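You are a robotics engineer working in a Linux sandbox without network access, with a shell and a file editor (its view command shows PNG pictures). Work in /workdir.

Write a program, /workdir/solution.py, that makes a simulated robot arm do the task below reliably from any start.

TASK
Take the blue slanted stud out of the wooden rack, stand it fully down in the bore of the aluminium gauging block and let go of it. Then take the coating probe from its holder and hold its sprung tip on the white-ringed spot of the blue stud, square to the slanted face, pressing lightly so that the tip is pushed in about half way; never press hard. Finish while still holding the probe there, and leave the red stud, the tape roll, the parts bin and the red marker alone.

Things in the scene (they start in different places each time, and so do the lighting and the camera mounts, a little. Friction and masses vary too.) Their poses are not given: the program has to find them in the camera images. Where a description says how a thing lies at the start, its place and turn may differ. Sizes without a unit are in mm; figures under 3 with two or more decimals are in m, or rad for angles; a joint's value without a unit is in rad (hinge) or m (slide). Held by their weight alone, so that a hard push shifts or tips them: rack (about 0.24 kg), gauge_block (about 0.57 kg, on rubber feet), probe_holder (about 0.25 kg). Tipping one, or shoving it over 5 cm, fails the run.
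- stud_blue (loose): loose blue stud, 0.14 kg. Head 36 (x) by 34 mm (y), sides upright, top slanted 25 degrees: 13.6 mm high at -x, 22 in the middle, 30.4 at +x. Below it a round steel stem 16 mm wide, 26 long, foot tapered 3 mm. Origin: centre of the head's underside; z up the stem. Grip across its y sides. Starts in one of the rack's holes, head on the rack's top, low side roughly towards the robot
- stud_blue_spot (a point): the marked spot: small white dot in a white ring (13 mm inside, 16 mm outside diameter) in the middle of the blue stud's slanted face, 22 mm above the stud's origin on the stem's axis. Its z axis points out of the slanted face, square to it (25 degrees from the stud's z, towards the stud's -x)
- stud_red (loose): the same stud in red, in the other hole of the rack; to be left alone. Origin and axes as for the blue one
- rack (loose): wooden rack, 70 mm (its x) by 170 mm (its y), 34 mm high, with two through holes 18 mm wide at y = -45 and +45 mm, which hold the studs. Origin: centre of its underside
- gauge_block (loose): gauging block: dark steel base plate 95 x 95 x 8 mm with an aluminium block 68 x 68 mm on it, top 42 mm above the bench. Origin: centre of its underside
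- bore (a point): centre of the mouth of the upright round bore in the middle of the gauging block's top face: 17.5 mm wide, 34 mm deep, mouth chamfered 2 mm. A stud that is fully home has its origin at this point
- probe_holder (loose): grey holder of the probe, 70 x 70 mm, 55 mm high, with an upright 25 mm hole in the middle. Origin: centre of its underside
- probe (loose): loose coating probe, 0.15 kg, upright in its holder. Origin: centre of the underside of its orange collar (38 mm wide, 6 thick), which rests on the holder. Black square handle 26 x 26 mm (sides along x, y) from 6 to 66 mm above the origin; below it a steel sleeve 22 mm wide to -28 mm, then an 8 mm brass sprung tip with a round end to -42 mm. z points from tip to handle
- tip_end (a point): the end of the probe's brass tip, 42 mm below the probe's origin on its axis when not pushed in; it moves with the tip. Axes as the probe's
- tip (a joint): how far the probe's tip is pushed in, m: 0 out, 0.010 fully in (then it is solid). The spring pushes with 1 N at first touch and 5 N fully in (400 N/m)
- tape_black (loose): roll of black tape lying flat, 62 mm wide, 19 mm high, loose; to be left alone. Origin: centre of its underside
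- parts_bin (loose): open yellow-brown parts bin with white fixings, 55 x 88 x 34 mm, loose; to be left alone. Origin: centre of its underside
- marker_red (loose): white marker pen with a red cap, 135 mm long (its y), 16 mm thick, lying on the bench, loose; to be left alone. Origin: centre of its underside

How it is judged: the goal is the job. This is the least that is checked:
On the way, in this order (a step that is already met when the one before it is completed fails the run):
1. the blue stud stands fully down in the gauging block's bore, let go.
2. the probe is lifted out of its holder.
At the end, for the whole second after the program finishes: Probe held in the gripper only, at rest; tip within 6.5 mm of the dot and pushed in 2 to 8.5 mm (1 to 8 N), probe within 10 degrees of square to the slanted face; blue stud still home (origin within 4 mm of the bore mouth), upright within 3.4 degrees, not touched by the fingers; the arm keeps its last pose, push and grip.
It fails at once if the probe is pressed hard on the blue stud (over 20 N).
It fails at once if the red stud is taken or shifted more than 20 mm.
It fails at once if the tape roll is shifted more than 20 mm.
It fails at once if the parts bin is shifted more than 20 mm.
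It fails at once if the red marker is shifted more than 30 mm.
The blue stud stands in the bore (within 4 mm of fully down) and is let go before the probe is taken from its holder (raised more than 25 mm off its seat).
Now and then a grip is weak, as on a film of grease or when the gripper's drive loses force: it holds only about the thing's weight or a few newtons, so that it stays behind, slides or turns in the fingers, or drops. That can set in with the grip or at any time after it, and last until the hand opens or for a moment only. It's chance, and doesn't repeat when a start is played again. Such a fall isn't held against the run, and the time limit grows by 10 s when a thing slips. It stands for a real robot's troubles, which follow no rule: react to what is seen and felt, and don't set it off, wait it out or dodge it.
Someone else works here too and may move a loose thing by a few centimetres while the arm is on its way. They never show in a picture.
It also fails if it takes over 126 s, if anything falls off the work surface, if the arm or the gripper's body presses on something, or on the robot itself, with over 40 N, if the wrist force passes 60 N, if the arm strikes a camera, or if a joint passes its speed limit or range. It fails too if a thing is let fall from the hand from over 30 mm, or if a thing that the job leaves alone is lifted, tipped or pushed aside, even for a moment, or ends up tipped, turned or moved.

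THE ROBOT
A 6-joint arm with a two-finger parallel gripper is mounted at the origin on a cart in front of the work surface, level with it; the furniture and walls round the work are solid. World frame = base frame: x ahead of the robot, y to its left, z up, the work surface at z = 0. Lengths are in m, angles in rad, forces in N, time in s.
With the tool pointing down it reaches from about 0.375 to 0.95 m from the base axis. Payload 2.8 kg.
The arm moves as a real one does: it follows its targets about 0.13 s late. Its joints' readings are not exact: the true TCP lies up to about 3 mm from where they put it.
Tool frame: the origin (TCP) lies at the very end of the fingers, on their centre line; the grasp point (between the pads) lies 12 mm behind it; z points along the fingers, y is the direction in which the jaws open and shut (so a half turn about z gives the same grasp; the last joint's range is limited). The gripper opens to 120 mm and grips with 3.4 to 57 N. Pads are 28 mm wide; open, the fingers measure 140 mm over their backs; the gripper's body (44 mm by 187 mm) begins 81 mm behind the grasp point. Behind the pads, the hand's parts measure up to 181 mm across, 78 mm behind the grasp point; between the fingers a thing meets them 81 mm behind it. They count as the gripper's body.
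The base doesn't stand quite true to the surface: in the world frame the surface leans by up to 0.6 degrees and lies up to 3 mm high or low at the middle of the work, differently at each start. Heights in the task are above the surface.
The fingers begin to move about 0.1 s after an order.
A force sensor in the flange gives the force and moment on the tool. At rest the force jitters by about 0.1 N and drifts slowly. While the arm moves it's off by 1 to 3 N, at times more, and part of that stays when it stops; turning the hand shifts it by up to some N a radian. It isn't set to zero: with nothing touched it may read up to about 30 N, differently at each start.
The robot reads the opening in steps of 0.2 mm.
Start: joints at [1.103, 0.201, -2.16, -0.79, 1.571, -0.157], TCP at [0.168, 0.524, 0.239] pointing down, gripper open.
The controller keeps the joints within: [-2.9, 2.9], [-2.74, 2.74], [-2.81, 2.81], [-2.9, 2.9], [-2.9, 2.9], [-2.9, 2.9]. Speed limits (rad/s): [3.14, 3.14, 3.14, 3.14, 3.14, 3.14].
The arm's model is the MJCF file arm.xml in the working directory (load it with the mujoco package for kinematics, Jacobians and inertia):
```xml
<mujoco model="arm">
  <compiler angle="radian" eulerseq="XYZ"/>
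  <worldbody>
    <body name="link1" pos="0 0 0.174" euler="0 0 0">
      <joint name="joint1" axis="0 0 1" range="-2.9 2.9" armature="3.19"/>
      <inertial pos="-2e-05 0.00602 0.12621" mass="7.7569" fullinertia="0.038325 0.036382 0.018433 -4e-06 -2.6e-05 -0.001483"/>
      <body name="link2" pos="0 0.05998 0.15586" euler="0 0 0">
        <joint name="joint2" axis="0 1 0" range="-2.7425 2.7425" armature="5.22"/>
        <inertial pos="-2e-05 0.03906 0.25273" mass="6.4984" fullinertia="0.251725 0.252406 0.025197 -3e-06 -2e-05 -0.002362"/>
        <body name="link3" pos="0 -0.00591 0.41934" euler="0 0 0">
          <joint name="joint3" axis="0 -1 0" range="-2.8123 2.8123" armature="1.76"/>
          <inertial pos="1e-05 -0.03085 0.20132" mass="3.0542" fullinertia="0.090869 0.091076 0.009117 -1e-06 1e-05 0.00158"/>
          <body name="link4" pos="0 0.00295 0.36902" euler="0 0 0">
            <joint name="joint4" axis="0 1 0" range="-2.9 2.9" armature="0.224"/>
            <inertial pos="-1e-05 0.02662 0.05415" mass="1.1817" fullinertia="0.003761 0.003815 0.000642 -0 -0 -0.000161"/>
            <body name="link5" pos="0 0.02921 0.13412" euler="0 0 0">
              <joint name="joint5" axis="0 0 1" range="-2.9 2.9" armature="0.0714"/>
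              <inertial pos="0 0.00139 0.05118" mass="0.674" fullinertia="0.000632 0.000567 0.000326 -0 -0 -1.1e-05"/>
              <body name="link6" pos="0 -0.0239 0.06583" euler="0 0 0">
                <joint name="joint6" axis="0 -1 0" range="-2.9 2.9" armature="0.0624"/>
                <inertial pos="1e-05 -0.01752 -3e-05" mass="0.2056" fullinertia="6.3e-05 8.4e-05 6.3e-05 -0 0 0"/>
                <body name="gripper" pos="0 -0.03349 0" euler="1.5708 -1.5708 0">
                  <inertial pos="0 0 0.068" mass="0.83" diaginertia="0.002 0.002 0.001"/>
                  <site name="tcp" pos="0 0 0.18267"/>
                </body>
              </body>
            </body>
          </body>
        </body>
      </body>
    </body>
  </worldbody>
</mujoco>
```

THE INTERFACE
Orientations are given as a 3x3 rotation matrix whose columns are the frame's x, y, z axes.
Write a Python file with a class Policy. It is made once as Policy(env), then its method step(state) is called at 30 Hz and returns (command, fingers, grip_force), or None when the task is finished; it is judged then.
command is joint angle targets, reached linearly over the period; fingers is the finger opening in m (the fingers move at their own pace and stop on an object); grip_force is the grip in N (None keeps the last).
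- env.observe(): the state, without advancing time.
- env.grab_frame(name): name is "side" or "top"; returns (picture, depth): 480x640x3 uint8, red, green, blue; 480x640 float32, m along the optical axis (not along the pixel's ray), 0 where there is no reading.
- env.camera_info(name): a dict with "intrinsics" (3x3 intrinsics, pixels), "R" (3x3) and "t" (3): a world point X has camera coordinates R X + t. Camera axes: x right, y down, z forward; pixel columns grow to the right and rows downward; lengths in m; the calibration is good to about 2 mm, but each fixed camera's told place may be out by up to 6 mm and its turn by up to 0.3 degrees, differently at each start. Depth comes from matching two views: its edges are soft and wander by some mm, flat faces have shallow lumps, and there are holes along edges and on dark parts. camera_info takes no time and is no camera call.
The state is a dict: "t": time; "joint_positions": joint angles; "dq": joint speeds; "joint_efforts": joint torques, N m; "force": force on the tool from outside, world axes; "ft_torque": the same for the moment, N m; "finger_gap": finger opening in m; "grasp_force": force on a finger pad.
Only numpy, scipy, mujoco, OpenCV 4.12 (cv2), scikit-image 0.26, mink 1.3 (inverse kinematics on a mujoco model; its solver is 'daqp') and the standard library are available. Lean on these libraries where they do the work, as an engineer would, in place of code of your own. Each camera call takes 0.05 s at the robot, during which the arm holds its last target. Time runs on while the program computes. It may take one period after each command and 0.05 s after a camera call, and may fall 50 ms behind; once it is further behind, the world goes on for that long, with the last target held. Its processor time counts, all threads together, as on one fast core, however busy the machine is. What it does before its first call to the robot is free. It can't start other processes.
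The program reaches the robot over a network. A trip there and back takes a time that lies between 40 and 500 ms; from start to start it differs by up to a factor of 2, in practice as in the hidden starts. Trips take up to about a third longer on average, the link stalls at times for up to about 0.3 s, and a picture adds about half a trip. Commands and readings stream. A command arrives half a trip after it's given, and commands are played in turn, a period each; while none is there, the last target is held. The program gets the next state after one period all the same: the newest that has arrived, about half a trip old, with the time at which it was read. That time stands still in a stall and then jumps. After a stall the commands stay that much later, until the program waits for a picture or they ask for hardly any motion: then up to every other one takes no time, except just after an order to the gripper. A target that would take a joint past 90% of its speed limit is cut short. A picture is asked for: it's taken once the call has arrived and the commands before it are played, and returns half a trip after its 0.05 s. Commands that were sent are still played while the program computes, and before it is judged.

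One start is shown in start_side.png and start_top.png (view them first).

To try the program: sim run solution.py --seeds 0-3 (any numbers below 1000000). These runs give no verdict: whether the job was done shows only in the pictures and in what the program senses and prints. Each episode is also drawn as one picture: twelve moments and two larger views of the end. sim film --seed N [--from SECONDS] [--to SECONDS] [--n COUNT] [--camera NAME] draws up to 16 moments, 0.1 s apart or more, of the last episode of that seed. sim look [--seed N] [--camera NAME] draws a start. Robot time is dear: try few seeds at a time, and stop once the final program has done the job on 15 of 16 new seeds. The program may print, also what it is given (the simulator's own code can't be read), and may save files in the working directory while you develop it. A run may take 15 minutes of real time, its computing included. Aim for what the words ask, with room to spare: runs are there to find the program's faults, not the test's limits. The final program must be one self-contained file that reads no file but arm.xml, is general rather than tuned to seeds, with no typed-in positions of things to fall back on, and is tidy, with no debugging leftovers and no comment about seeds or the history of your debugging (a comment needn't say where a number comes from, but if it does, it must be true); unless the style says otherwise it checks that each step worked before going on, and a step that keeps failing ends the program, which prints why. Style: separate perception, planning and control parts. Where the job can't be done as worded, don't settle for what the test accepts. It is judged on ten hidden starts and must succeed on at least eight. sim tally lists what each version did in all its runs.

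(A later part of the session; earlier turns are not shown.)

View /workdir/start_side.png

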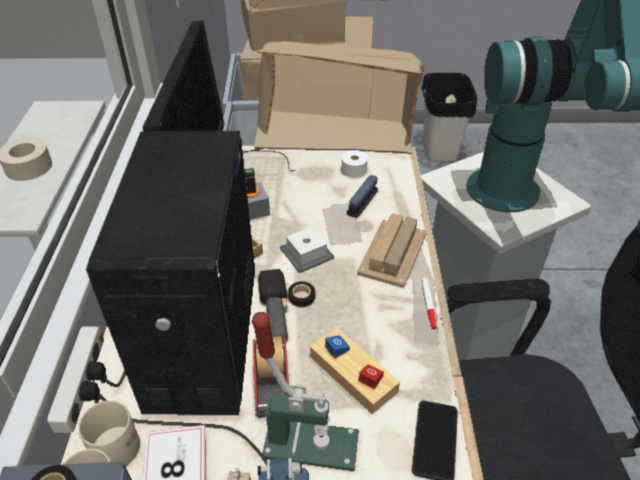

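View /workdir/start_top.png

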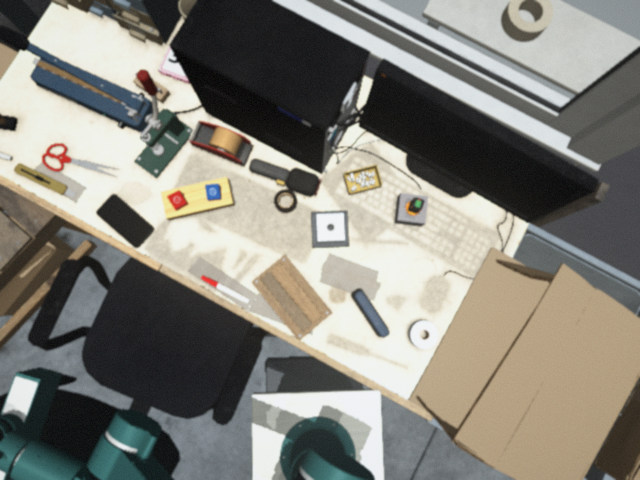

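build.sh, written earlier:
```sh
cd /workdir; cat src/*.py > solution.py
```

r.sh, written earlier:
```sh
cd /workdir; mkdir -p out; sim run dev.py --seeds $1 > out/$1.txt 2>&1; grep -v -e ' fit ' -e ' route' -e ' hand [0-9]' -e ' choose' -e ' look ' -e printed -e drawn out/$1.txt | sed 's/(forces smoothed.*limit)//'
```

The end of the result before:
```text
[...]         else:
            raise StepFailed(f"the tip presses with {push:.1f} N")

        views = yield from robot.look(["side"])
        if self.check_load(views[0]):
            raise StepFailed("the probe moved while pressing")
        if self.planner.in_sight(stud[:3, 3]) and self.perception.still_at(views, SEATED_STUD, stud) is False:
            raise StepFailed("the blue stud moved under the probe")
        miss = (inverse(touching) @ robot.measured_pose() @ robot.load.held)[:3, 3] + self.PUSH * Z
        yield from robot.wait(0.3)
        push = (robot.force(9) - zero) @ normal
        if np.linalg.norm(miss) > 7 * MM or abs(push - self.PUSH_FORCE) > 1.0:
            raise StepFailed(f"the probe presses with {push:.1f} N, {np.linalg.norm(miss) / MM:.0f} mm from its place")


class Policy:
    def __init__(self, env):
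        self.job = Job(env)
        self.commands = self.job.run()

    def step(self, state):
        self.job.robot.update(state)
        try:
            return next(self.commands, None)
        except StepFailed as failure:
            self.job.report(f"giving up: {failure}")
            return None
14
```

```bash
cd /workdir && cat build.sh strip.py r.sh && wc -l src/* && cat src/a_head.py src/b_geom.py
```

```bash
cd /workdir && cat src/c_fit.py src/d_world.py
```

```bash
cd /workdir && cat src/e_plan.py src/f_ctrl.py
```

```bash
cd /workdir && cat src/g_job.py
```

```text
cd /workdir; cat src/*.py > debug.py; python strip.py
import ast,re
src=open('debug.py').read();L=src.split('\n');drop=set()
for n in ast.walk(ast.parse(src)):
    if isinstance(n,ast.Expr) and isinstance(n.value,ast.Call) and getattr(n.value.func,'id','') in('trace','record'):drop|=set(range(n.lineno-1,n.end_lineno))
    if isinstance(n,ast.FunctionDef) and n.name in('trace','record'):drop|=set(range(n.lineno-1,n.end_lineno+2))
open('solution.py','w').write('\n'.join(l for i,l in enumerate(L) if i not in drop))
cd /workdir; mkdir -p out; sim run ${2:-dev.py} --seeds $1 > out/$1.txt 2>&1; grep -v -e ' fit ' -e ' route' -e ' hand [0-9]' -e ' choose' -e ' look ' -e rival -e 'held again' -e ' sag' -e printed -e drawn out/$1.txt | sed 's/(forces smoothed.*limit)//'
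   30 src/a_head.py
  202 src/b_geom.py
  281 src/c_fit.py
  292 src/d_world.py
  214 src/e_plan.py
  156 src/f_ctrl.py
  302 src/g_job.py
 1477 total
"""Stand the blue stud in the gauging block, then hold the coating probe on its spot.

The file has four parts:
  Geometry    poses, arm kinematics and the shapes of the things
  Perception  fits those shapes to the pictures and calibrates the cameras against the hand
  Planning    chooses grasps and paths that keep clear of what the cameras saw
  Control     motion and force primitives, and the task sequence built from them

Poses are 4x4 matrices in the world frame; lengths are in m.
"""
import copy
import itertools
import os
from collections import deque, namedtuple

import cv2
import mujoco
import numpy as np
from scipy import ndimage
from scipy.optimize import least_squares
from scipy.spatial import cKDTree
from scipy.spatial.transform import Rotation

cv2.setNumThreads(1)


class StepFailed(Exception):
    """A step could not be planned, or did not do what it should have."""


# ======================================================================================
# Geometry
# ======================================================================================

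MM = 1e-3
X, Y, Z = np.eye(3)

SLANT = np.radians(25)
SPOT_HEIGHT = 22 * MM
STUD_WIDTH = 34 * MM
STEM_LENGTH = 26 * MM
RACK_HEIGHT = 34 * MM
BLOCK_HEIGHT = 42 * MM
HOLDER_HEIGHT = 55 * MM
HANDLE_WIDTH = 26 * MM
HANDLE_TOP = 66 * MM
TIP_LENGTH = 42 * MM


def shift(x=0.0, y=0.0, z=0.0):
    pose = np.eye(4)
    pose[:3, 3] = x, y, z
    return pose


def turn(rotvec):
    pose = np.eye(4)
    pose[:3, :3] = Rotation.from_rotvec(rotvec).as_matrix()
    return pose


def upright(position, yaw):
    return shift(*position) @ turn(Z * yaw)


def inverse(pose):
    return np.linalg.inv(pose)


def apply(pose, points):
    return np.asarray(points) @ pose[:3, :3].T + pose[:3, 3]


def yaw_of(pose):
    return np.arctan2(pose[1, 0], pose[0, 0])


def distance(a, b):
    return np.linalg.norm(a[:3, 3] - b[:3, 3])


def rotation_between(a, b):
    """World-frame rotation vector that turns pose a into pose b."""
    return Rotation.from_matrix(b[:3, :3] @ a[:3, :3].T).as_rotvec()


def angle_between(a, b):
    return np.linalg.norm(rotation_between(a, b))


def unit(vector):
    return vector / np.linalg.norm(vector)


def blend(a, b, share):
    pose = turn(share * rotation_between(a, b)) @ a
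    pose[:3, 3] = a[:3, 3] + share * (b[:3, 3] - a[:3, 3])
    return pose


def nudged(pose, twist):
    """The pose moved by twist[:3] and turned about its own origin by twist[3:], in world axes."""
    moved = turn(twist[3:]) @ pose
    moved[:3, 3] = pose[:3, 3] + twist[:3]
    return moved


FLIP = turn(X * np.pi)                              # upright frame -> tool pointing down
SPOT = shift(z=SPOT_HEIGHT) @ turn(-Y * SLANT)      # the marked spot in the stud's frame


class Arm:
    """Kinematics, corrected by the estimated error of the joint readings."""

    def __init__(self):
        beside = os.path.join(os.path.dirname(os.path.abspath(__file__)), "arm.xml")
        self.model = mujoco.MjModel.from_xml_path(beside if os.path.exists(beside) else "arm.xml")
        self.data = mujoco.MjData(self.model)
        self.offsets = np.zeros(6)

    def tool_pose(self, q, offsets=None):
        self.data.qpos[:] = q + (self.offsets if offsets is None else offsets)
        mujoco.mj_kinematics(self.model, self.data)
        pose = shift(*self.data.site_xpos[0])
        pose[:3, :3] = self.data.site_xmat[0].reshape(3, 3)
        return pose

    def spheres(self, q):
        """Centres and radii of spheres that cover the arm from the elbow to the flange."""
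        self.tool_pose(q)
        elbow, wrist, roll, head, flange = self.data.xpos[3:]
        aside = 0.04 * self.data.xaxis[2]       # the forearm runs beside its joints
        cap = flange + 0.095 * unit(head - flange)      # the far end of the last joint's motor
        links = ((elbow + aside, wrist + aside, 0.058), (wrist - 0.75 * aside, roll, 0.052),
                 (roll, head, 0.042), (cap, flange, 0.043))
        return (np.vstack([np.linspace(a, b, 6) for a, b, _ in links]),
                np.repeat([radius for _, _, radius in links], 6))

    def spare_travel(self, q):
        return (self.model.jnt_range[:, 1] - np.abs(q)).min()

    def solve(self, pose, q):
        """Joint angles near q that put the tool at the pose, or None."""
        q = np.array(q, float)
        jacobian = np.zeros((6, 6))
        for _ in range(40):
            now = self.tool_pose(q)
            error = np.r_[pose[:3, 3] - now[:3, 3], rotation_between(now, pose)]
            if np.abs(error).max() < 1e-5:
                return q if self.spare_travel(q) > 0.05 else None
            mujoco.mj_comPos(self.model, self.data)
            mujoco.mj_jacSite(self.model, self.data, jacobian[:3], jacobian[3:], 0)
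            step = np.linalg.solve(jacobian.T @ jacobian + 1e-6 * np.eye(6), jacobian.T @ error)
            q += step * min(1.0, 0.3 / np.abs(step).max())
        return None


# Rough colours: they only guide the coarse search, the fine fit reads colours off the picture.
BLUE, WHITE, STEEL = (45, 95, 185), (235, 235, 235), (150, 150, 155)
SLATE, GREY, BLACK = (90, 95, 108), (150, 152, 162), (28, 28, 30)
ORANGE, GREEN, BRASS = (240, 125, 45), (75, 170, 105), (190, 160, 80)
TEAL, WOOD, BORE = (55, 100, 98), (245, 210, 140), (115, 115, 115)
BENCH = (225, 222, 210)


class Solid:
    """A convex prism along z (or a flat patch, if it has no height), outline given in mm.

    Faces that share a `shade` index are taken to have one colour. A solid without a colour
    only hides what is behind it.
    """

    def __init__(self, outline, bottom, top, colour, side_colour=None):
        outline = np.asarray(outline, float)
        n = len(outline)
        self.vertices = MM * np.vstack([np.c_[outline, np.broadcast_to(z, n)] for z in (bottom, top)])
        self.faces = [np.arange(n, 2 * n)]
        if np.any(bottom != top):
            self.faces.append(np.arange(n)[::-1])
            self.faces += [np.array([i, (i + 1) % n, n + (i + 1) % n, n + i]) for i in range(n)]
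        corners = self.vertices[[face[:3] for face in self.faces]]
        self.anchors = corners[:, 0]
        self.normals = np.cross(corners[:, 1] - corners[:, 0], corners[:, 2] - corners[:, 1])
        self.shade = [i if i < 2 or n == 4 else 2 for i in range(len(self.faces))]
        self.colours = colour and [colour, colour] + [side_colour or 0.7 * np.array(colour)] * 4

    def screen_at(self, pose):
        """A copy moved to the pose, fit only for masking."""
        moved = copy.copy(self)
        moved.vertices = apply(pose, self.vertices)
        return moved


def rectangle(width_x, width_y, x=0.0, y=0.0):
    return np.array([[-1, -1], [1, -1], [1, 1], [-1, 1]]) * [width_x / 2, width_y / 2] + [x, y]


def circle(diameter):
    angles = np.arange(16) * np.pi / 8
    return 1.013 * diameter / 2 * np.c_[np.cos(angles), np.sin(angles)]   # same area as the circle


def on_slant(outline):
    return SPOT_HEIGHT / MM + np.tan(SLANT) * outline[:, 0]


def slanted_disc(diameter, colour):
    outline = circle(diameter) * [np.cos(SLANT), 1]
    return Solid(outline, on_slant(outline), on_slant(outline), colour)


# A shape is a list of solids stacked along its z axis, lowest first.
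STUD_HEAD = [Solid(rectangle(36, 34), 0, on_slant(rectangle(36, 34)), BLUE),
             slanted_disc(16, WHITE), slanted_disc(13, BLUE)]
STUD = [Solid(circle(13), -26, -23, STEEL), Solid(circle(16), -23, 0, STEEL)] + STUD_HEAD
BLOCK = [Solid(rectangle(95, 95), -42, -34, SLATE), Solid(rectangle(68, 68), -34, 0, WHITE),
         Solid(circle(18), 0, 0, BORE)]                     # origin at the mouth of the bore
HOLDER = [Solid(rectangle(70, 70), -55, 0, GREY)]           # origin at the probe's seat
PROBE_TOP = [Solid(circle(38), 0, 6, ORANGE, ORANGE), Solid(rectangle(25, 25), 6, 64.5, BLACK),
             Solid(rectangle(15, 11, x=-1), 64.5, 64.5, GREEN)]     # handle and display as they look
PROBE = [Solid(circle(8), -41, -28, BRASS), Solid(circle(22), -28, 0, STEEL)] + PROBE_TOP

# The hand, in the tool frame turned by FLIP; sizes as measured in the pictures.
HAND = [Solid(rectangle(43, 186), 100, 182, TEAL), Solid(rectangle(39.6, 174.5), 182.3, 182.3, WHITE),
        Solid(circle(62), 182, 290, None)]
HAND_CENTRE = shift(z=150 * MM)


def finger_shape(gap, side):
    return [Solid(rectangle(27.5, 10, y=side * (gap / MM / 2 + 5)), 0, 100, BLACK)]
```

```text
# ======================================================================================
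# Perception
# ======================================================================================

GAMMA = 2.2


def to_light(colours):
    """Picture values as amounts of light, in which blurred edges mix linearly."""
    return np.float32(np.asarray(colours) / 255) ** GAMMA


def features_of(picture):
    """Per pixel, the direction of its edge and its tint: a shadow changes neither much."""
    logs = np.log(np.float32(picture) + 25)
    across, down = (cv2.Sobel(logs, cv2.CV_32F, *order, scale=1 / 8) for order in ((1, 0), (0, 1)))
    xx, yy, xy = (across ** 2).mean(2), (down ** 2).mean(2), (across * down).mean(2)
    strength = xx + yy + 0.04 ** 2
    return np.dstack([(xx - yy) / strength, 2 * xy / strength, 1.3 * (logs[..., ::2] - logs[..., 1:2])])


class Camera:
    """A pinhole camera whose told pose is corrected by a small twist."""

    def __init__(self, info):
        self.intrinsics = np.array(info["intrinsics"], float)
        told = np.eye(4)
        told[:3, :3], told[:3, 3] = info["R"], info["t"]
        self.told_pose = inverse(told)
        self.correct(np.zeros(6))

    def correct(self, twist):
        self.pose = nudged(self.told_pose, twist)
        self.centre = self.pose[:3, 3]
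        self.matrix = self.intrinsics @ inverse(self.pose)[:3]

    def project(self, points):
        pixels = apply(self.matrix, points)
        return pixels[..., :2] / pixels[..., 2:]

    def depth_of(self, points):
        return apply(self.matrix, points)[..., 2]

    def rays(self, pixels):
        """World directions through the pixels, scaled to unit depth."""
        flat = (np.asarray(pixels, float) - self.intrinsics[:2, 2]) / np.diag(self.intrinsics)[:2]
        return flat @ self.pose[:3, :2].T + self.pose[:3, 2]

    def at_height(self, pixel, z):
        ray = self.rays(pixel)
        return self.centre + ray * (z - self.centre[2]) / ray[2]

    def sideways(self):
        """The two twists that move a thing across the picture."""
        return [slide(axis) for axis in self.pose[:3, :2].T]


def slide(axis):
    return np.r_[MM * axis, 0, 0, 0]


def spin(axis, radius):
    return np.r_[0, 0, 0, MM / radius * axis]


class View:
    """One picture with its depth, and where the hand and its load (solids in its frame) were."""

    def __init__(self, camera, picture, depth, tool, gap, load=()):
        self.camera, self.picture, self.depth = camera, picture, depth
        self.hand, self.load = tool @ FLIP, list(load)
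        near_side = np.sign(apply(inverse(self.hand), camera.centre)[1])
        self.far_finger, self.near_finger = (finger_shape(gap, side) for side in (-near_side, near_side))

    def points(self):
        """World point of every pixel (NaN without a reading)."""
        rows, columns = np.indices(self.depth.shape)
        depth = np.where(self.depth > 0, self.depth, np.nan)
        return self.camera.centre + self.camera.rays(np.dstack([columns, rows])) * depth[..., None]

    def mask_of(self, solids):
        """Pixels covered by these solids of the hand."""
        mask = np.zeros(self.depth.shape, np.uint8)
        for solid in solids:
            pixels = np.rint(self.camera.project(apply(self.hand, solid.vertices))).astype(np.int32)
            cv2.fillConvexPoly(mask, cv2.convexHull(pixels), 1)
        return mask


class Subject:
    """A shape to be fitted, with what is known to lie behind it and in front of it.

    `stand` is a shape right below it that moves with it. `place` is "free" for a thing that the
    hand can only hide, "held" for one drawn between the fingers, "between" for one that only the
    near finger hides, and "hand" for the hand itself.
    """

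    def __init__(self, shape, stand=(), place="free"):
        self.shape, self.stand, self.place = shape, list(stand), place

    def scene(self, view, pose):
        """List of (shape, pose); where they overlap, later ones hide earlier ones."""
        if self.place == "held":
            return [(view.far_finger, view.hand), (self.shape, pose), (view.near_finger, view.hand)]
        if self.place == "hand":
            return [(view.far_finger + view.near_finger + self.shape, pose)]
        return [(self.stand + self.shape, pose)]

    def screens(self, view):
        """Solids of the hand that hide it."""
        whole_hand = HAND + view.far_finger + view.near_finger + view.load
        return {"free": whole_hand, "held": HAND, "between": HAND + view.near_finger, "hand": view.load}[self.place]


class Window:
    """The part of a view round a subject, in which that subject is drawn and compared."""
    OVERSAMPLE = 4
    BLUR = 0.72                 # px
    BACKGROUND, HIDDEN = 0, 1   # labels; each colour of each solid gets a further one

    def __init__(self, view, subject, pose, margin):
        self.view, self.subject, self.camera = view, subject, view.camera
        corners = apply(pose, np.vstack([solid.vertices for solid in subject.shape if solid.colours]))
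        pixels = self.camera.project(corners)
        limit = np.array(view.depth.shape[::-1])
        self.low = np.clip(np.floor(pixels.min(0) - margin).astype(int), 0, limit - 8)
        high = np.clip(np.ceil(pixels.max(0) + margin).astype(int), self.low + 8, limit)
        area = np.s_[self.low[1]:high[1], self.low[0]:high[0]]
        self.picture = view.picture[area]
        self.light, self.features = to_light(self.picture), features_of(self.picture)
        self.size = self.picture.shape[:2]

        self.first_label, palette, own = {}, [BENCH, BLACK], [False, False]
        for shape, _ in subject.scene(view, pose):
            for solid in (solid for solid in shape if solid.colours):
                self.first_label[solid] = len(palette)
                palette += solid.colours
                own += [solid in subject.shape] * len(solid.colours)
        self.palette, self.own = np.float32(palette), np.array(own)

        depth = view.depth[area]
        nearest = self.camera.depth_of(corners).min() - 0.03 - 0.0015 * margin
        in_front = cv2.morphologyEx(np.uint8((depth > 0) & (depth < nearest)), cv2.MORPH_CLOSE, np.ones((7, 7)))
        self.open = cv2.dilate(in_front | view.mask_of(subject.screens(view))[area], np.ones((5, 5))) == 0

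    def labels(self, pose):
        canvas = np.zeros(np.multiply(self.size, self.OVERSAMPLE), np.uint8)
        for shape, at in self.subject.scene(self.view, pose):
            eye = (self.camera.centre - at[:3, 3]) @ at[:3, :3]
            for solid in shape if eye[2] > 0 else shape[::-1]:
                pixels = self.camera.project(apply(at, solid.vertices)) - self.low
                pixels = np.rint(16 * ((pixels + 0.5) * self.OVERSAMPLE - 0.5)).astype(np.int32)
                facing = np.flatnonzero(((eye - solid.anchors) * solid.normals).sum(1) > 0)
                for i in facing[::-1]:
                    label = self.first_label[solid] + solid.shade[i] if solid.colours else self.HIDDEN
                    cv2.fillConvexPoly(canvas, pixels[solid.faces[i]], int(label), shift=4)
        return canvas

    def coverage(self, pose, in_use=None):
        """The labels in use and, for each, the share of every pixel that it covers."""
        fine = self.labels(pose)
        if in_use is None:
            in_use = np.union1d([self.BACKGROUND, self.HIDDEN], np.flatnonzero(np.bincount(fine.ravel())))
        shares = [cv2.resize(np.float32(fine == label), self.size[::-1], interpolation=cv2.INTER_AREA)
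                  for label in in_use]
        return in_use, np.array([cv2.GaussianBlur(share, (0, 0), self.BLUR) for share in shares])

    def sketch(self, pose):
        """Features of the subject drawn in its rough colours, and the pixels where they count."""
        in_use, cover = self.coverage(pose)
        outline = np.uint8(cover[self.own[in_use]].sum(0) > 0.3)
        mask = cv2.dilate(outline, np.ones((3, 3))) & (cv2.dilate(cover[self.HIDDEN], np.ones((3, 3))) < 0.02)
        return features_of(np.tensordot(cover, self.palette[in_use], (0, 0))), mask > 0

    def rate(self, pose):
        """How like its sketch the picture is there (a cosine), and the share of the subject in sight."""
        sketch, mask = self.sketch(pose)
        seen = mask & self.open
        if seen.sum() < 30:
            return 0.0, 0.0
        drawn, shown = sketch[seen].ravel(), self.features[seen].ravel()
        return drawn @ shown / np.sqrt((drawn @ drawn) * (shown @ shown) + 1e-6), seen.sum() / mask.sum()

    def best_shift(self, pose):
        """Slide the sketch over the window; returns the best likeness and its shift in pixels."""
        sketch, mask = self.sketch(pose)
        if not mask.any():
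            return 0.0, np.zeros(2)
        x, y, width, height = cv2.boundingRect(np.uint8(mask))
        mask = mask[y:y + height, x:x + width]
        drawn = sketch[y:y + height, x:x + width] * mask[..., None]
        shown = self.features * self.open[..., None]

        def total(image, template):
            return cv2.matchTemplate(np.float32(image), np.float32(template), cv2.TM_CCORR)

        energy = total((shown ** 2).sum(2), mask) * total(self.open, (drawn ** 2).sum(2))
        score = total(shown, drawn) / np.sqrt(np.abs(energy) + 1.0)
        score *= np.clip(total(self.open, mask) / mask.sum() / 0.5, 0, 1)       # distrust what is mostly hidden
        _, best, _, corner = cv2.minMaxLoc(np.float32(score))
        return best, np.subtract(corner, (x, y))

    def normal_equations(self, pose, twists):
        """Linearised fit of the drawing to the picture; the faces' colours are read off the picture."""
        in_use, cover = self.coverage(pose)
        own = cover[self.own[in_use]].sum(0)
        usable = self.open & (cover[self.HIDDEN] < 0.02)
        near = usable & (cv2.dilate(np.uint8(own > 0.1), np.ones((5, 5))) > 0)
        shares, colours = cover[:, near], to_light(self.palette[in_use])
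        colours += np.linalg.solve(shares @ shares.T + 0.3 * np.eye(len(shares)),
                                   shares @ (self.light[near] - shares.T @ colours))
        rest = self.light - np.tensordot(cover, colours, (0, 0))
        used = usable & (own > 0.02)
        local_colours = []
        for colour, share in zip(colours, cover):       # shadows and clutter: colours vary smoothly
            pure = np.float32((share > 0.95) & usable)
            local = cv2.GaussianBlur(np.dstack([rest * pure[..., None], pure]), (0, 0), 2.0)[used]
            local_colours.append(colour + local[:, :3] / (local[:, 3:] + 0.02))

        def paint(coverage):
            return np.einsum("lp,lpk->pk", coverage[:, used], local_colours)

        drawn = paint(cover)
        scale = 120 / np.sqrt(np.maximum(drawn, 0).mean(1, keepdims=True) + 0.08)   # about picture levels
        misfit = (self.light[used] - drawn) * scale
        weight = np.repeat(1 / (1 + (misfit ** 2).mean(1) / 18 ** 2), 3)
        slopes = np.array([(scale * paint(self.coverage(nudged(pose, twist), in_use)[1]
                                          - self.coverage(nudged(pose, -twist), in_use)[1])).ravel() / 2
                           for twist in twists])
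        return (slopes * weight) @ slopes.T, (slopes * weight) @ misfit.ravel()


Match = namedtuple("Match", "pose score")
Fit = namedtuple("Fit", "pose likeness in_sight")


def score_of(match):
    return match.score


def likeness_of(fit):
    return fit.likeness


def refine(views, subject, pose, twists):
    """Fit the subject to the views to a fraction of a pixel, moving it only along the twists."""
    twists = np.array(twists)
    windows = [Window(view, subject, pose, 7) for view in views]
    windows = [window for window in windows if window.rate(pose)[1] > 0.2]
    if not windows:
        return Fit(pose, 0.0, 0.0)
    for _ in range(8):
        normal, gradient = map(sum, zip(*(window.normal_equations(pose, twists) for window in windows)))
        step = np.clip(1.3 * np.linalg.solve(normal + 30 * np.eye(len(twists)), gradient), -3, 3)
        pose = nudged(pose, step @ twists)
        if np.abs(step).max() < 0.15:
            break
    likeness, in_sight = np.transpose([window.rate(pose) for window in windows])
    return Fit(pose, np.average(likeness, weights=in_sight + 1e-6), in_sight.max())


def search(view, subject, poses, plane_normal, reach):
    """Try the poses, each shifted by up to `reach` in a plane; returns a Match for each."""
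    camera = view.camera
    margin = reach * camera.intrinsics[0, 0] / camera.depth_of(poses[0][:3, 3]) + 5
    window = Window(view, subject, poses[0], margin)
    found = []
    for pose in poses:
        score, pixels = window.best_shift(pose)
        ray = camera.rays(camera.project(pose[:3, 3]) + pixels)
        position = camera.centre + ray * ((pose[:3, 3] - camera.centre) @ plane_normal) / (ray @ plane_normal)
        found.append(Match(shift(*(position - pose[:3, 3])) @ pose, score))
    return found


def sight(view, subject, pose, reach):
    """Where a subject of known turn shows in one view, whatever the error of the calibration."""
    pose = search(view, subject, [pose], view.camera.pose[:3, 2], reach)[0].pose
    return refine([view], subject, pose, view.camera.sideways())


class Calibration:
    """Brings the cameras, the joint readings and the work surface into agreement.

    It uses sightings of the hand, and of standing things that both cameras see.
    """
    PIXEL_NOISE = 0.25
    SPREAD = np.r_[[3.5 * MM] * 3, [0.003] * 3, [3.5 * MM] * 3, [0.003] * 3,    # the two cameras
                   [0.002] * 5,                                                 # joints 1 to 5
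                   2 * MM, 0.006, 0.006]                                        # surface height and lean

    def __init__(self, cameras, arm):
        self.cameras, self.arm = cameras, arm
        self.values = np.zeros(len(self.SPREAD))
        self.middle = np.zeros(2)       # where the surface's height is taken
        self.hand_sightings = []        # (camera, joint angles, pixel)
        self.shared_sightings = []      # (height above the surface, a pixel for each camera)

    def surface_height(self, position):
        return self.values[17] + self.values[18:] @ (position[:2] - self.middle)

    def adopt(self, values):
        self.values = values
        for camera, twist in zip(self.cameras, values[:12].reshape(2, 6)):
            camera.correct(twist)
        self.arm.offsets = np.r_[values[12:17], 0]

    def misfit(self, scaled):
        self.adopt(scaled * self.SPREAD)
        errors = [camera.project((self.arm.tool_pose(q) @ FLIP @ HAND_CENTRE)[:3, 3]) - pixel
                  for camera, q, pixel in self.hand_sightings]
        first, second = self.cameras
        for height, (pixel, other_pixel) in self.shared_sightings:
            point = first.at_height(pixel, height + self.surface_height(first.at_height(pixel, height)))
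            errors.append((second.project(point) - other_pixel) / 1.4)
        errors = np.ravel(errors) / self.PIXEL_NOISE
        return np.r_[scaled, errors / (1 + (errors / 2.5) ** 2) ** 0.25]      # outliers count less

    def solve(self):
        self.misfit(least_squares(self.misfit, self.values / self.SPREAD, x_scale=1.0, max_nfev=12,
                                  ftol=1e-3).x)


# A thing that stands on the surface: what to fit, the height of its origin, the angle after which
# it looks the same, and its colour as a test on hue, saturation, value (OpenCV's scales) and height.
Thing = namedtuple("Thing", "name subject height symmetry looks_like")


def is_blue(h, s, v, z):
    return (h > 100) & (h < 125) & (s > 95) & (v > 60)


def is_orange(h, s, v, z):
    return (h > 4) & (h < 20) & (s > 140) & (v > 110)


def is_block_top(h, s, v, z):
    return (s < 50) & (v > 130) & (np.abs(z - BLOCK_HEIGHT) < 0.016)


RACKED_STUD = Thing("blue stud in the rack", Subject(STUD_HEAD, [Solid(circle(66), 0, 0, WOOD)]), RACK_HEIGHT, 2 * np.pi, is_blue)
SEATED_STUD = Thing("blue stud in the bore", Subject(STUD_HEAD, [Solid(circle(66), 0, 0, WHITE)]), BLOCK_HEIGHT, 2 * np.pi, is_blue)
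GAUGE_BLOCK = Thing("gauging block", Subject(BLOCK), BLOCK_HEIGHT, np.pi / 2, is_block_top)
SEATED_PROBE = Thing("probe", Subject(PROBE_TOP, [Solid(circle(66), 0, 0, GREY)]), HOLDER_HEIGHT, 2 * np.pi, is_orange)

# A thing that is carried: the widths across its x and y sides, its span along z, where on its axis
# to grasp it after a fall (best first), and the ways in which it can come to lie (flat ones first).
Part = namedtuple("Part", "name shape widths span grasp_points looks_like rests")


def lying(tilts, sides):
    return [turn(Y * np.radians(tilt)) @ turn(Z * side * np.pi / 2) for tilt in tilts for side in range(sides)]


STUD_PART = Part("blue stud", STUD, (36 * MM, 34 * MM), (-STEM_LENGTH, 0.02), (0.010, 0.005, 0.0), is_blue,
                 lying([90, 69, 115], 4) + [np.eye(4), FLIP @ turn(Y * SLANT)])
PROBE_PART = Part("probe", PROBE, (26 * MM, 26 * MM), (-TIP_LENGTH, 0.06), (0.032, 0.024, 0.042), is_orange,
                  lying([96], 4) + lying([72, 55, 35], 1))


class Perception:
    """Answers where things are. `views` is the pair (top, side), taken with the arm at rest."""
    LIKE_ENOUGH = 0.6

    def __init__(self, camera_infos, arm):
        self.arm = arm
        self.cameras = [Camera(info) for info in camera_infos]
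        self.calibration = Calibration(self.cameras, arm)
        self.last_seen = {}         # thing's name -> (pose, the clear views that showed it)

    def standing_at(self, thing, position, yaw):
        return upright([*position[:2], thing.height + self.calibration.surface_height(position)], yaw)

    def fit_standing(self, views, thing, pose):
        pose = self.standing_at(thing, pose[:3, 3], yaw_of(pose))
        fit = refine(views, thing.subject, pose, [slide(X), slide(Y), spin(Z, 0.025)])
        trace("fit", thing.name, len(views), fit)
        return fit

    def accept(self, views, thing, fit):
        good = fit.likeness > self.LIKE_ENOUGH and fit.in_sight > 0.6
        if good:
            self.last_seen[thing.name] = fit.pose, views
        return good

    def blobs(self, view, looks_like):
        """World positions of the patches of the right colour that lie low on the surface, within reach."""
        points = view.points()
        z = points[..., 2]
        mask = looks_like(*np.moveaxis(cv2.cvtColor(view.picture, cv2.COLOR_RGB2HSV), 2, 0), z)
        radius = np.hypot(points[..., 0], points[..., 1])
        mask &= (z > -0.015) & (z < 0.14) & (radius > 0.3) & (radius < 0.95)
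        _, labels, stats, _ = cv2.connectedComponentsWithStats(cv2.dilate(np.uint8(mask), np.ones((3, 3))))
        sizes = stats[:, cv2.CC_STAT_AREA]
        chosen = [i for i in np.argsort(-sizes) if i > 0 and 25 < sizes[i] < 2500][:8]
        return [np.median(points[mask & (labels == i)], axis=0) for i in chosen]

    def find(self, views, thing):
        """Look for a standing thing all over the top view; True if it is found."""
        yaws = np.arange(0, np.pi / 2, np.radians(15))
        found = [match for position in self.blobs(views[0], thing.looks_like)
                 for match in search(views[0], thing.subject,
                                     [self.standing_at(thing, position, yaw) for yaw in yaws], Z, 0.025)]
        if not found:
            return False
        position = max(found, key=score_of).pose[:3, 3]
        poses = [self.standing_at(thing, position, yaw) for yaw in np.arange(0, thing.symmetry, np.radians(15))]
        per_view = [search(view, thing.subject, poses, Z, 0.02) for view in views]
        best = max(zip(*per_view), key=lambda matches: sum(map(score_of, matches)))[0]
        return self.accept(views, thing, self.fit_standing(views[:1], thing, best.pose))

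    def expect(self, thing, pose):
        """Note where a thing that has not been seen yet should be."""
        self.last_seen[thing.name] = pose, None

    def track(self, views, thing):
        """Look for a standing thing within some centimetres of where it was; True if it is found."""
        near, seen_in = self.last_seen[thing.name]
        changes = np.arange(-36, 37, 12) if seen_in else np.arange(0, 360, 15)
        poses = [self.standing_at(thing, near[:3, 3], yaw_of(near) + change) for change in np.radians(changes)]
        per_view = [search(view, thing.subject, poses, Z, 0.06) for view in views]
        ranked = sorted(zip(*per_view), key=lambda matches: -sum(map(score_of, matches)))
        starts = [near] + [max(matches, key=score_of).pose for matches in ranked[:2]]
        return self.accept(views, thing, max((self.fit_standing(views, thing, pose) for pose in starts), key=likeness_of))

    def stands_well(self, views, thing):
        """Whether a thing just tracked in these views is upright and fully down on its seat."""
        pose = self.pose_of(thing)
        twists = [slide(X), slide(Y), slide(Z), spin(X, 0.02), spin(Y, 0.02), spin(Z, 0.02)]
        seeing = [view for view in views if Window(view, thing.subject, pose, 7).rate(pose)[1] > 0.7]
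        fit = refine(seeing, thing.subject, pose, twists if len(seeing) == 2 else twists[:2])
        trace("stands", len(seeing), fit, ((fit.pose - pose)[:3, 3] * 1e3).round(1), np.degrees(angle_between(fit.pose, pose)))
        return fit.likeness > 0.72 and distance(fit.pose, pose) < 4 * MM and fit.pose[2, 2] > np.cos(np.radians(10))

    def pose_of(self, thing):
        """Where the last clear views put the thing, with the calibration as it is now."""
        pose, views = self.last_seen[thing.name]
        return self.fit_standing(views, thing, pose).pose

    def still_at(self, views, thing, pose):
        """Whether views with the hand close by show the thing at that pose; None if it is hidden."""
        fit = self.fit_standing(views, thing, pose)
        rival = max(search(view, thing.subject, [pose], Z, 0.05)[0].score for view in views)
        trace("rival", rival)
        if fit.in_sight < 0.3 and rival < self.LIKE_ENOUGH:
            return None
        in_place = distance(fit.pose, pose) < 3 * MM and angle_between(fit.pose, pose) < np.radians(15)
        return bool(in_place and fit.likeness > max(0.35, rival - 0.1))

    def find_fallen(self, views, part):
        """Pose of a part that may lie any way up, or None."""
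        subject = Subject(part.shape)

        def turned(position, rests, step):
            return [upright(position, yaw) @ rest for rest in rests for yaw in np.radians(np.arange(0, 360, step))]

        found = [max(search(views[0], subject, turned(position - 0.012 * Z, (part.rests[0], part.rests[-2]), 30), Z, 0.02),
                     key=score_of) for position in self.blobs(views[0], part.looks_like)[:5]]
        twists = [slide(axis) for axis in (X, Y, Z)] + [spin(axis, 0.025) for axis in (X, Y, Z)]
        for match in sorted(found, key=score_of, reverse=True)[:2]:
            position = match.pose[:3, 3]
            position[2] = max(position[2], self.calibration.surface_height(position) + 0.018)
            per_view = [search(view, subject, turned(position, part.rests, 20), Z, 0.025) for view in views]
            ranked = sorted(zip(*per_view), key=lambda matches: -sum(map(score_of, matches)))
            best = max((refine(views, subject, self.triangulate(*matches), twists) for matches in ranked[:6]),
                       key=likeness_of)
            trace("fallen", best, best.pose[:3, 2].round(2))
            if best.likeness > 0.55:
                return best.pose
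        return None

    def triangulate(self, from_top, from_side):
        """The top view's match, moved along its ray to where the side view's match says it is."""
        if from_side.score < self.LIKE_ENOUGH:
            return from_top.pose
        top, side = (camera.centre for camera in self.cameras)
        rays = np.c_[from_top.pose[:3, 3] - top, side - from_side.pose[:3, 3]]
        along = np.linalg.lstsq(rays, side - top, rcond=None)[0][0]
        return shift(*(along - 1) * rays[:, 0]) @ from_top.pose

    def sag_in_hand(self, view, shape, held):
        """How far a held thing that is still guided by its hole has slid down; 0 if it does not show."""
        expected = view.hand @ FLIP @ held
        subject = Subject(shape, place="held")
        window = Window(view, subject, expected, 12)
        sags = np.arange(-2, 15, 2) * MM
        likeness = np.array([window.rate(shift(z=-sag) @ expected)[0] for sag in sags])
        trace("sag", likeness.round(2))
        plain = likeness.max() > max(0.55, likeness[:3].max() + 0.06)
        return sags[likeness.argmax()] if plain else 0.0

    def in_hand(self, view, part, held):
        """Pose of a held part in the tool frame: `held` itself unless the view plainly shows that it has
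        slid along the pads or turned on them, and None if the view does not show it."""
        tool = view.hand @ FLIP
        along_x, jaw, along_z = tool[:3, :3].T
        subject, twists = Subject(part.shape, place="held"), [slide(along_x), slide(along_z), spin(jaw, 0.03)]
        expected = tool @ held
        fit = refine([view], subject, expected, twists)
        if fit.likeness < 0.7 or has_slipped(part, expected, fit.pose):
            poses = [nudged(expected, np.r_[0, 0, 0, jaw * angle]) for angle in np.radians(np.arange(-60, 61, 10))]
            matches = sorted(search(view, Subject(part.shape, place="between"), poses, jaw, 0.045), key=score_of)
            rival = max((refine([view], subject, match.pose, twists) for match in matches[-3:]), key=likeness_of)
            fit = refine([view], subject, max(fit, rival, key=likeness_of).pose, twists)
        gain = fit.likeness - Window(view, subject, expected, 7).rate(expected)[0]
        trace("held", fit.likeness, fit.in_sight, ((inverse(tool) @ fit.pose - held)[:3, 3] * 1e3).round(1),
              np.degrees(rotation_between(expected, fit.pose) @ jaw).round(1), "gain", gain)
        if fit.likeness < 0.55 or fit.in_sight < 0.85:
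            return None
        return inverse(tool) @ fit.pose if gain > 0.04 and has_slipped(part, expected, fit.pose) else held

    def obstacles(self, views, q):
        """Points on all that stands on and round the surface, without the arm itself."""
        clouds = []
        for view in views:
            steady = ndimage.maximum_filter(view.depth, 3) - ndimage.minimum_filter(view.depth, 3) < 0.05
            clouds.append(view.points()[steady & (view.depth > 0)])
        cloud = np.vstack(clouds)
        radius = np.hypot(cloud[:, 0], cloud[:, 1])
        cloud = cloud[(cloud[:, 2] > 0.014) & (cloud[:, 2] < 0.7) & (cloud[:, 0] > 0) & (radius > 0.25) & (radius < 1)]
        cells = np.floor(cloud / 0.008).astype(np.int64) + 512
        _, index, count = np.unique(cells @ [1 << 20, 1 << 10, 1], return_index=True, return_counts=True)
        cloud = cloud[index[count > 1]]
        arm = np.vstack([self.arm.spheres(q)[0], apply(views[0].hand, np.mgrid[0:1, -1:2, 1:4].reshape(3, -1).T * 0.05)])
        return cloud[cKDTree(arm).query(cloud)[0] > 0.085]

    def free_places(self, view):
        """Points on the surface with nothing but bare surface for some centimetres around."""
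        cell, count = 0.01, 100         # a grid of 1 m ahead of the robot and 0.5 m to either side
        points = view.points()[view.depth > 0]
        grid = dict(bins=count, range=[[0, 1], [-0.5, 0.5]])
        readings = np.histogram2d(*points[:, :2].T, **grid)[0]
        heights = np.histogram2d(*points[:, :2].T, weights=points[:, 2], **grid)[0] / np.maximum(readings, 1)
        bare = (readings > 3) & (np.abs(heights - np.median(heights[(readings > 3) & (np.abs(heights) < 0.02)])) < 0.009)
        places = (np.argwhere(ndimage.distance_transform_edt(bare)[::3, ::3] * cell > 0.055) * 3 + 0.5) * cell - [0, 0.5]
        return [np.r_[place, self.calibration.surface_height(place)] for place in places]

    def calibrate_on_hand(self, views, q):
        """Add the hand to the calibration, from the views that show it well and about upright."""
        for view in views:
            fit = sight(view, Subject(HAND, place="hand"), view.hand, 0.015)
            trace("hand", fit.likeness, fit.in_sight, ((fit.pose - view.hand)[:3, 3] * 1e3).round(1))
            if fit.likeness > self.LIKE_ENOUGH and fit.in_sight > 0.7 and view.hand[2, 2] > np.cos(np.radians(30)):
                pixel = view.camera.project((fit.pose @ HAND_CENTRE)[:3, 3])
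                self.calibration.hand_sightings.append((view.camera, q, pixel))
        self.calibration.solve()
        for view in views:
            view.hand = self.arm.tool_pose(q) @ FLIP

    def calibrate_on_things(self, views, things):
        """Add the standing things that both cameras see well to the calibration."""
        poses = [self.last_seen[thing.name][0] for thing in things]
        self.calibration.middle = np.mean(poses, axis=0)[:2, 3]
        for thing, pose in zip(things, poses):
            fits = [sight(view, thing.subject, pose, 0.025) for view in views]
            if all(fit.likeness > self.LIKE_ENOUGH and fit.in_sight > 0.8 for fit in fits):
                pixels = [view.camera.project(fit.pose[:3, 3]) for view, fit in zip(views, fits)]
                self.calibration.shared_sightings.append((thing.height, pixels))
        self.calibration.solve()


def has_slipped(part, a, b):
    """Whether two poses of a held part differ, at its lower end, by more than one view can be wrong."""
    end = shift(z=part.span[0])
    return distance(a @ end, b @ end) > 3.8 * MM or angle_between(a, b) > np.radians(8)


def trace(*items):
    print("   ", *[(round(float(i), 2) if isinstance(i, float) else
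                    f"{(i.pose[:3, 3] * 1e3).round(1)} yaw {np.degrees(yaw_of(i.pose)):.1f} like {i.likeness:.2f} seen {i.in_sight:.2f}"
                    if isinstance(i, Fit) else i) for i in items])
```

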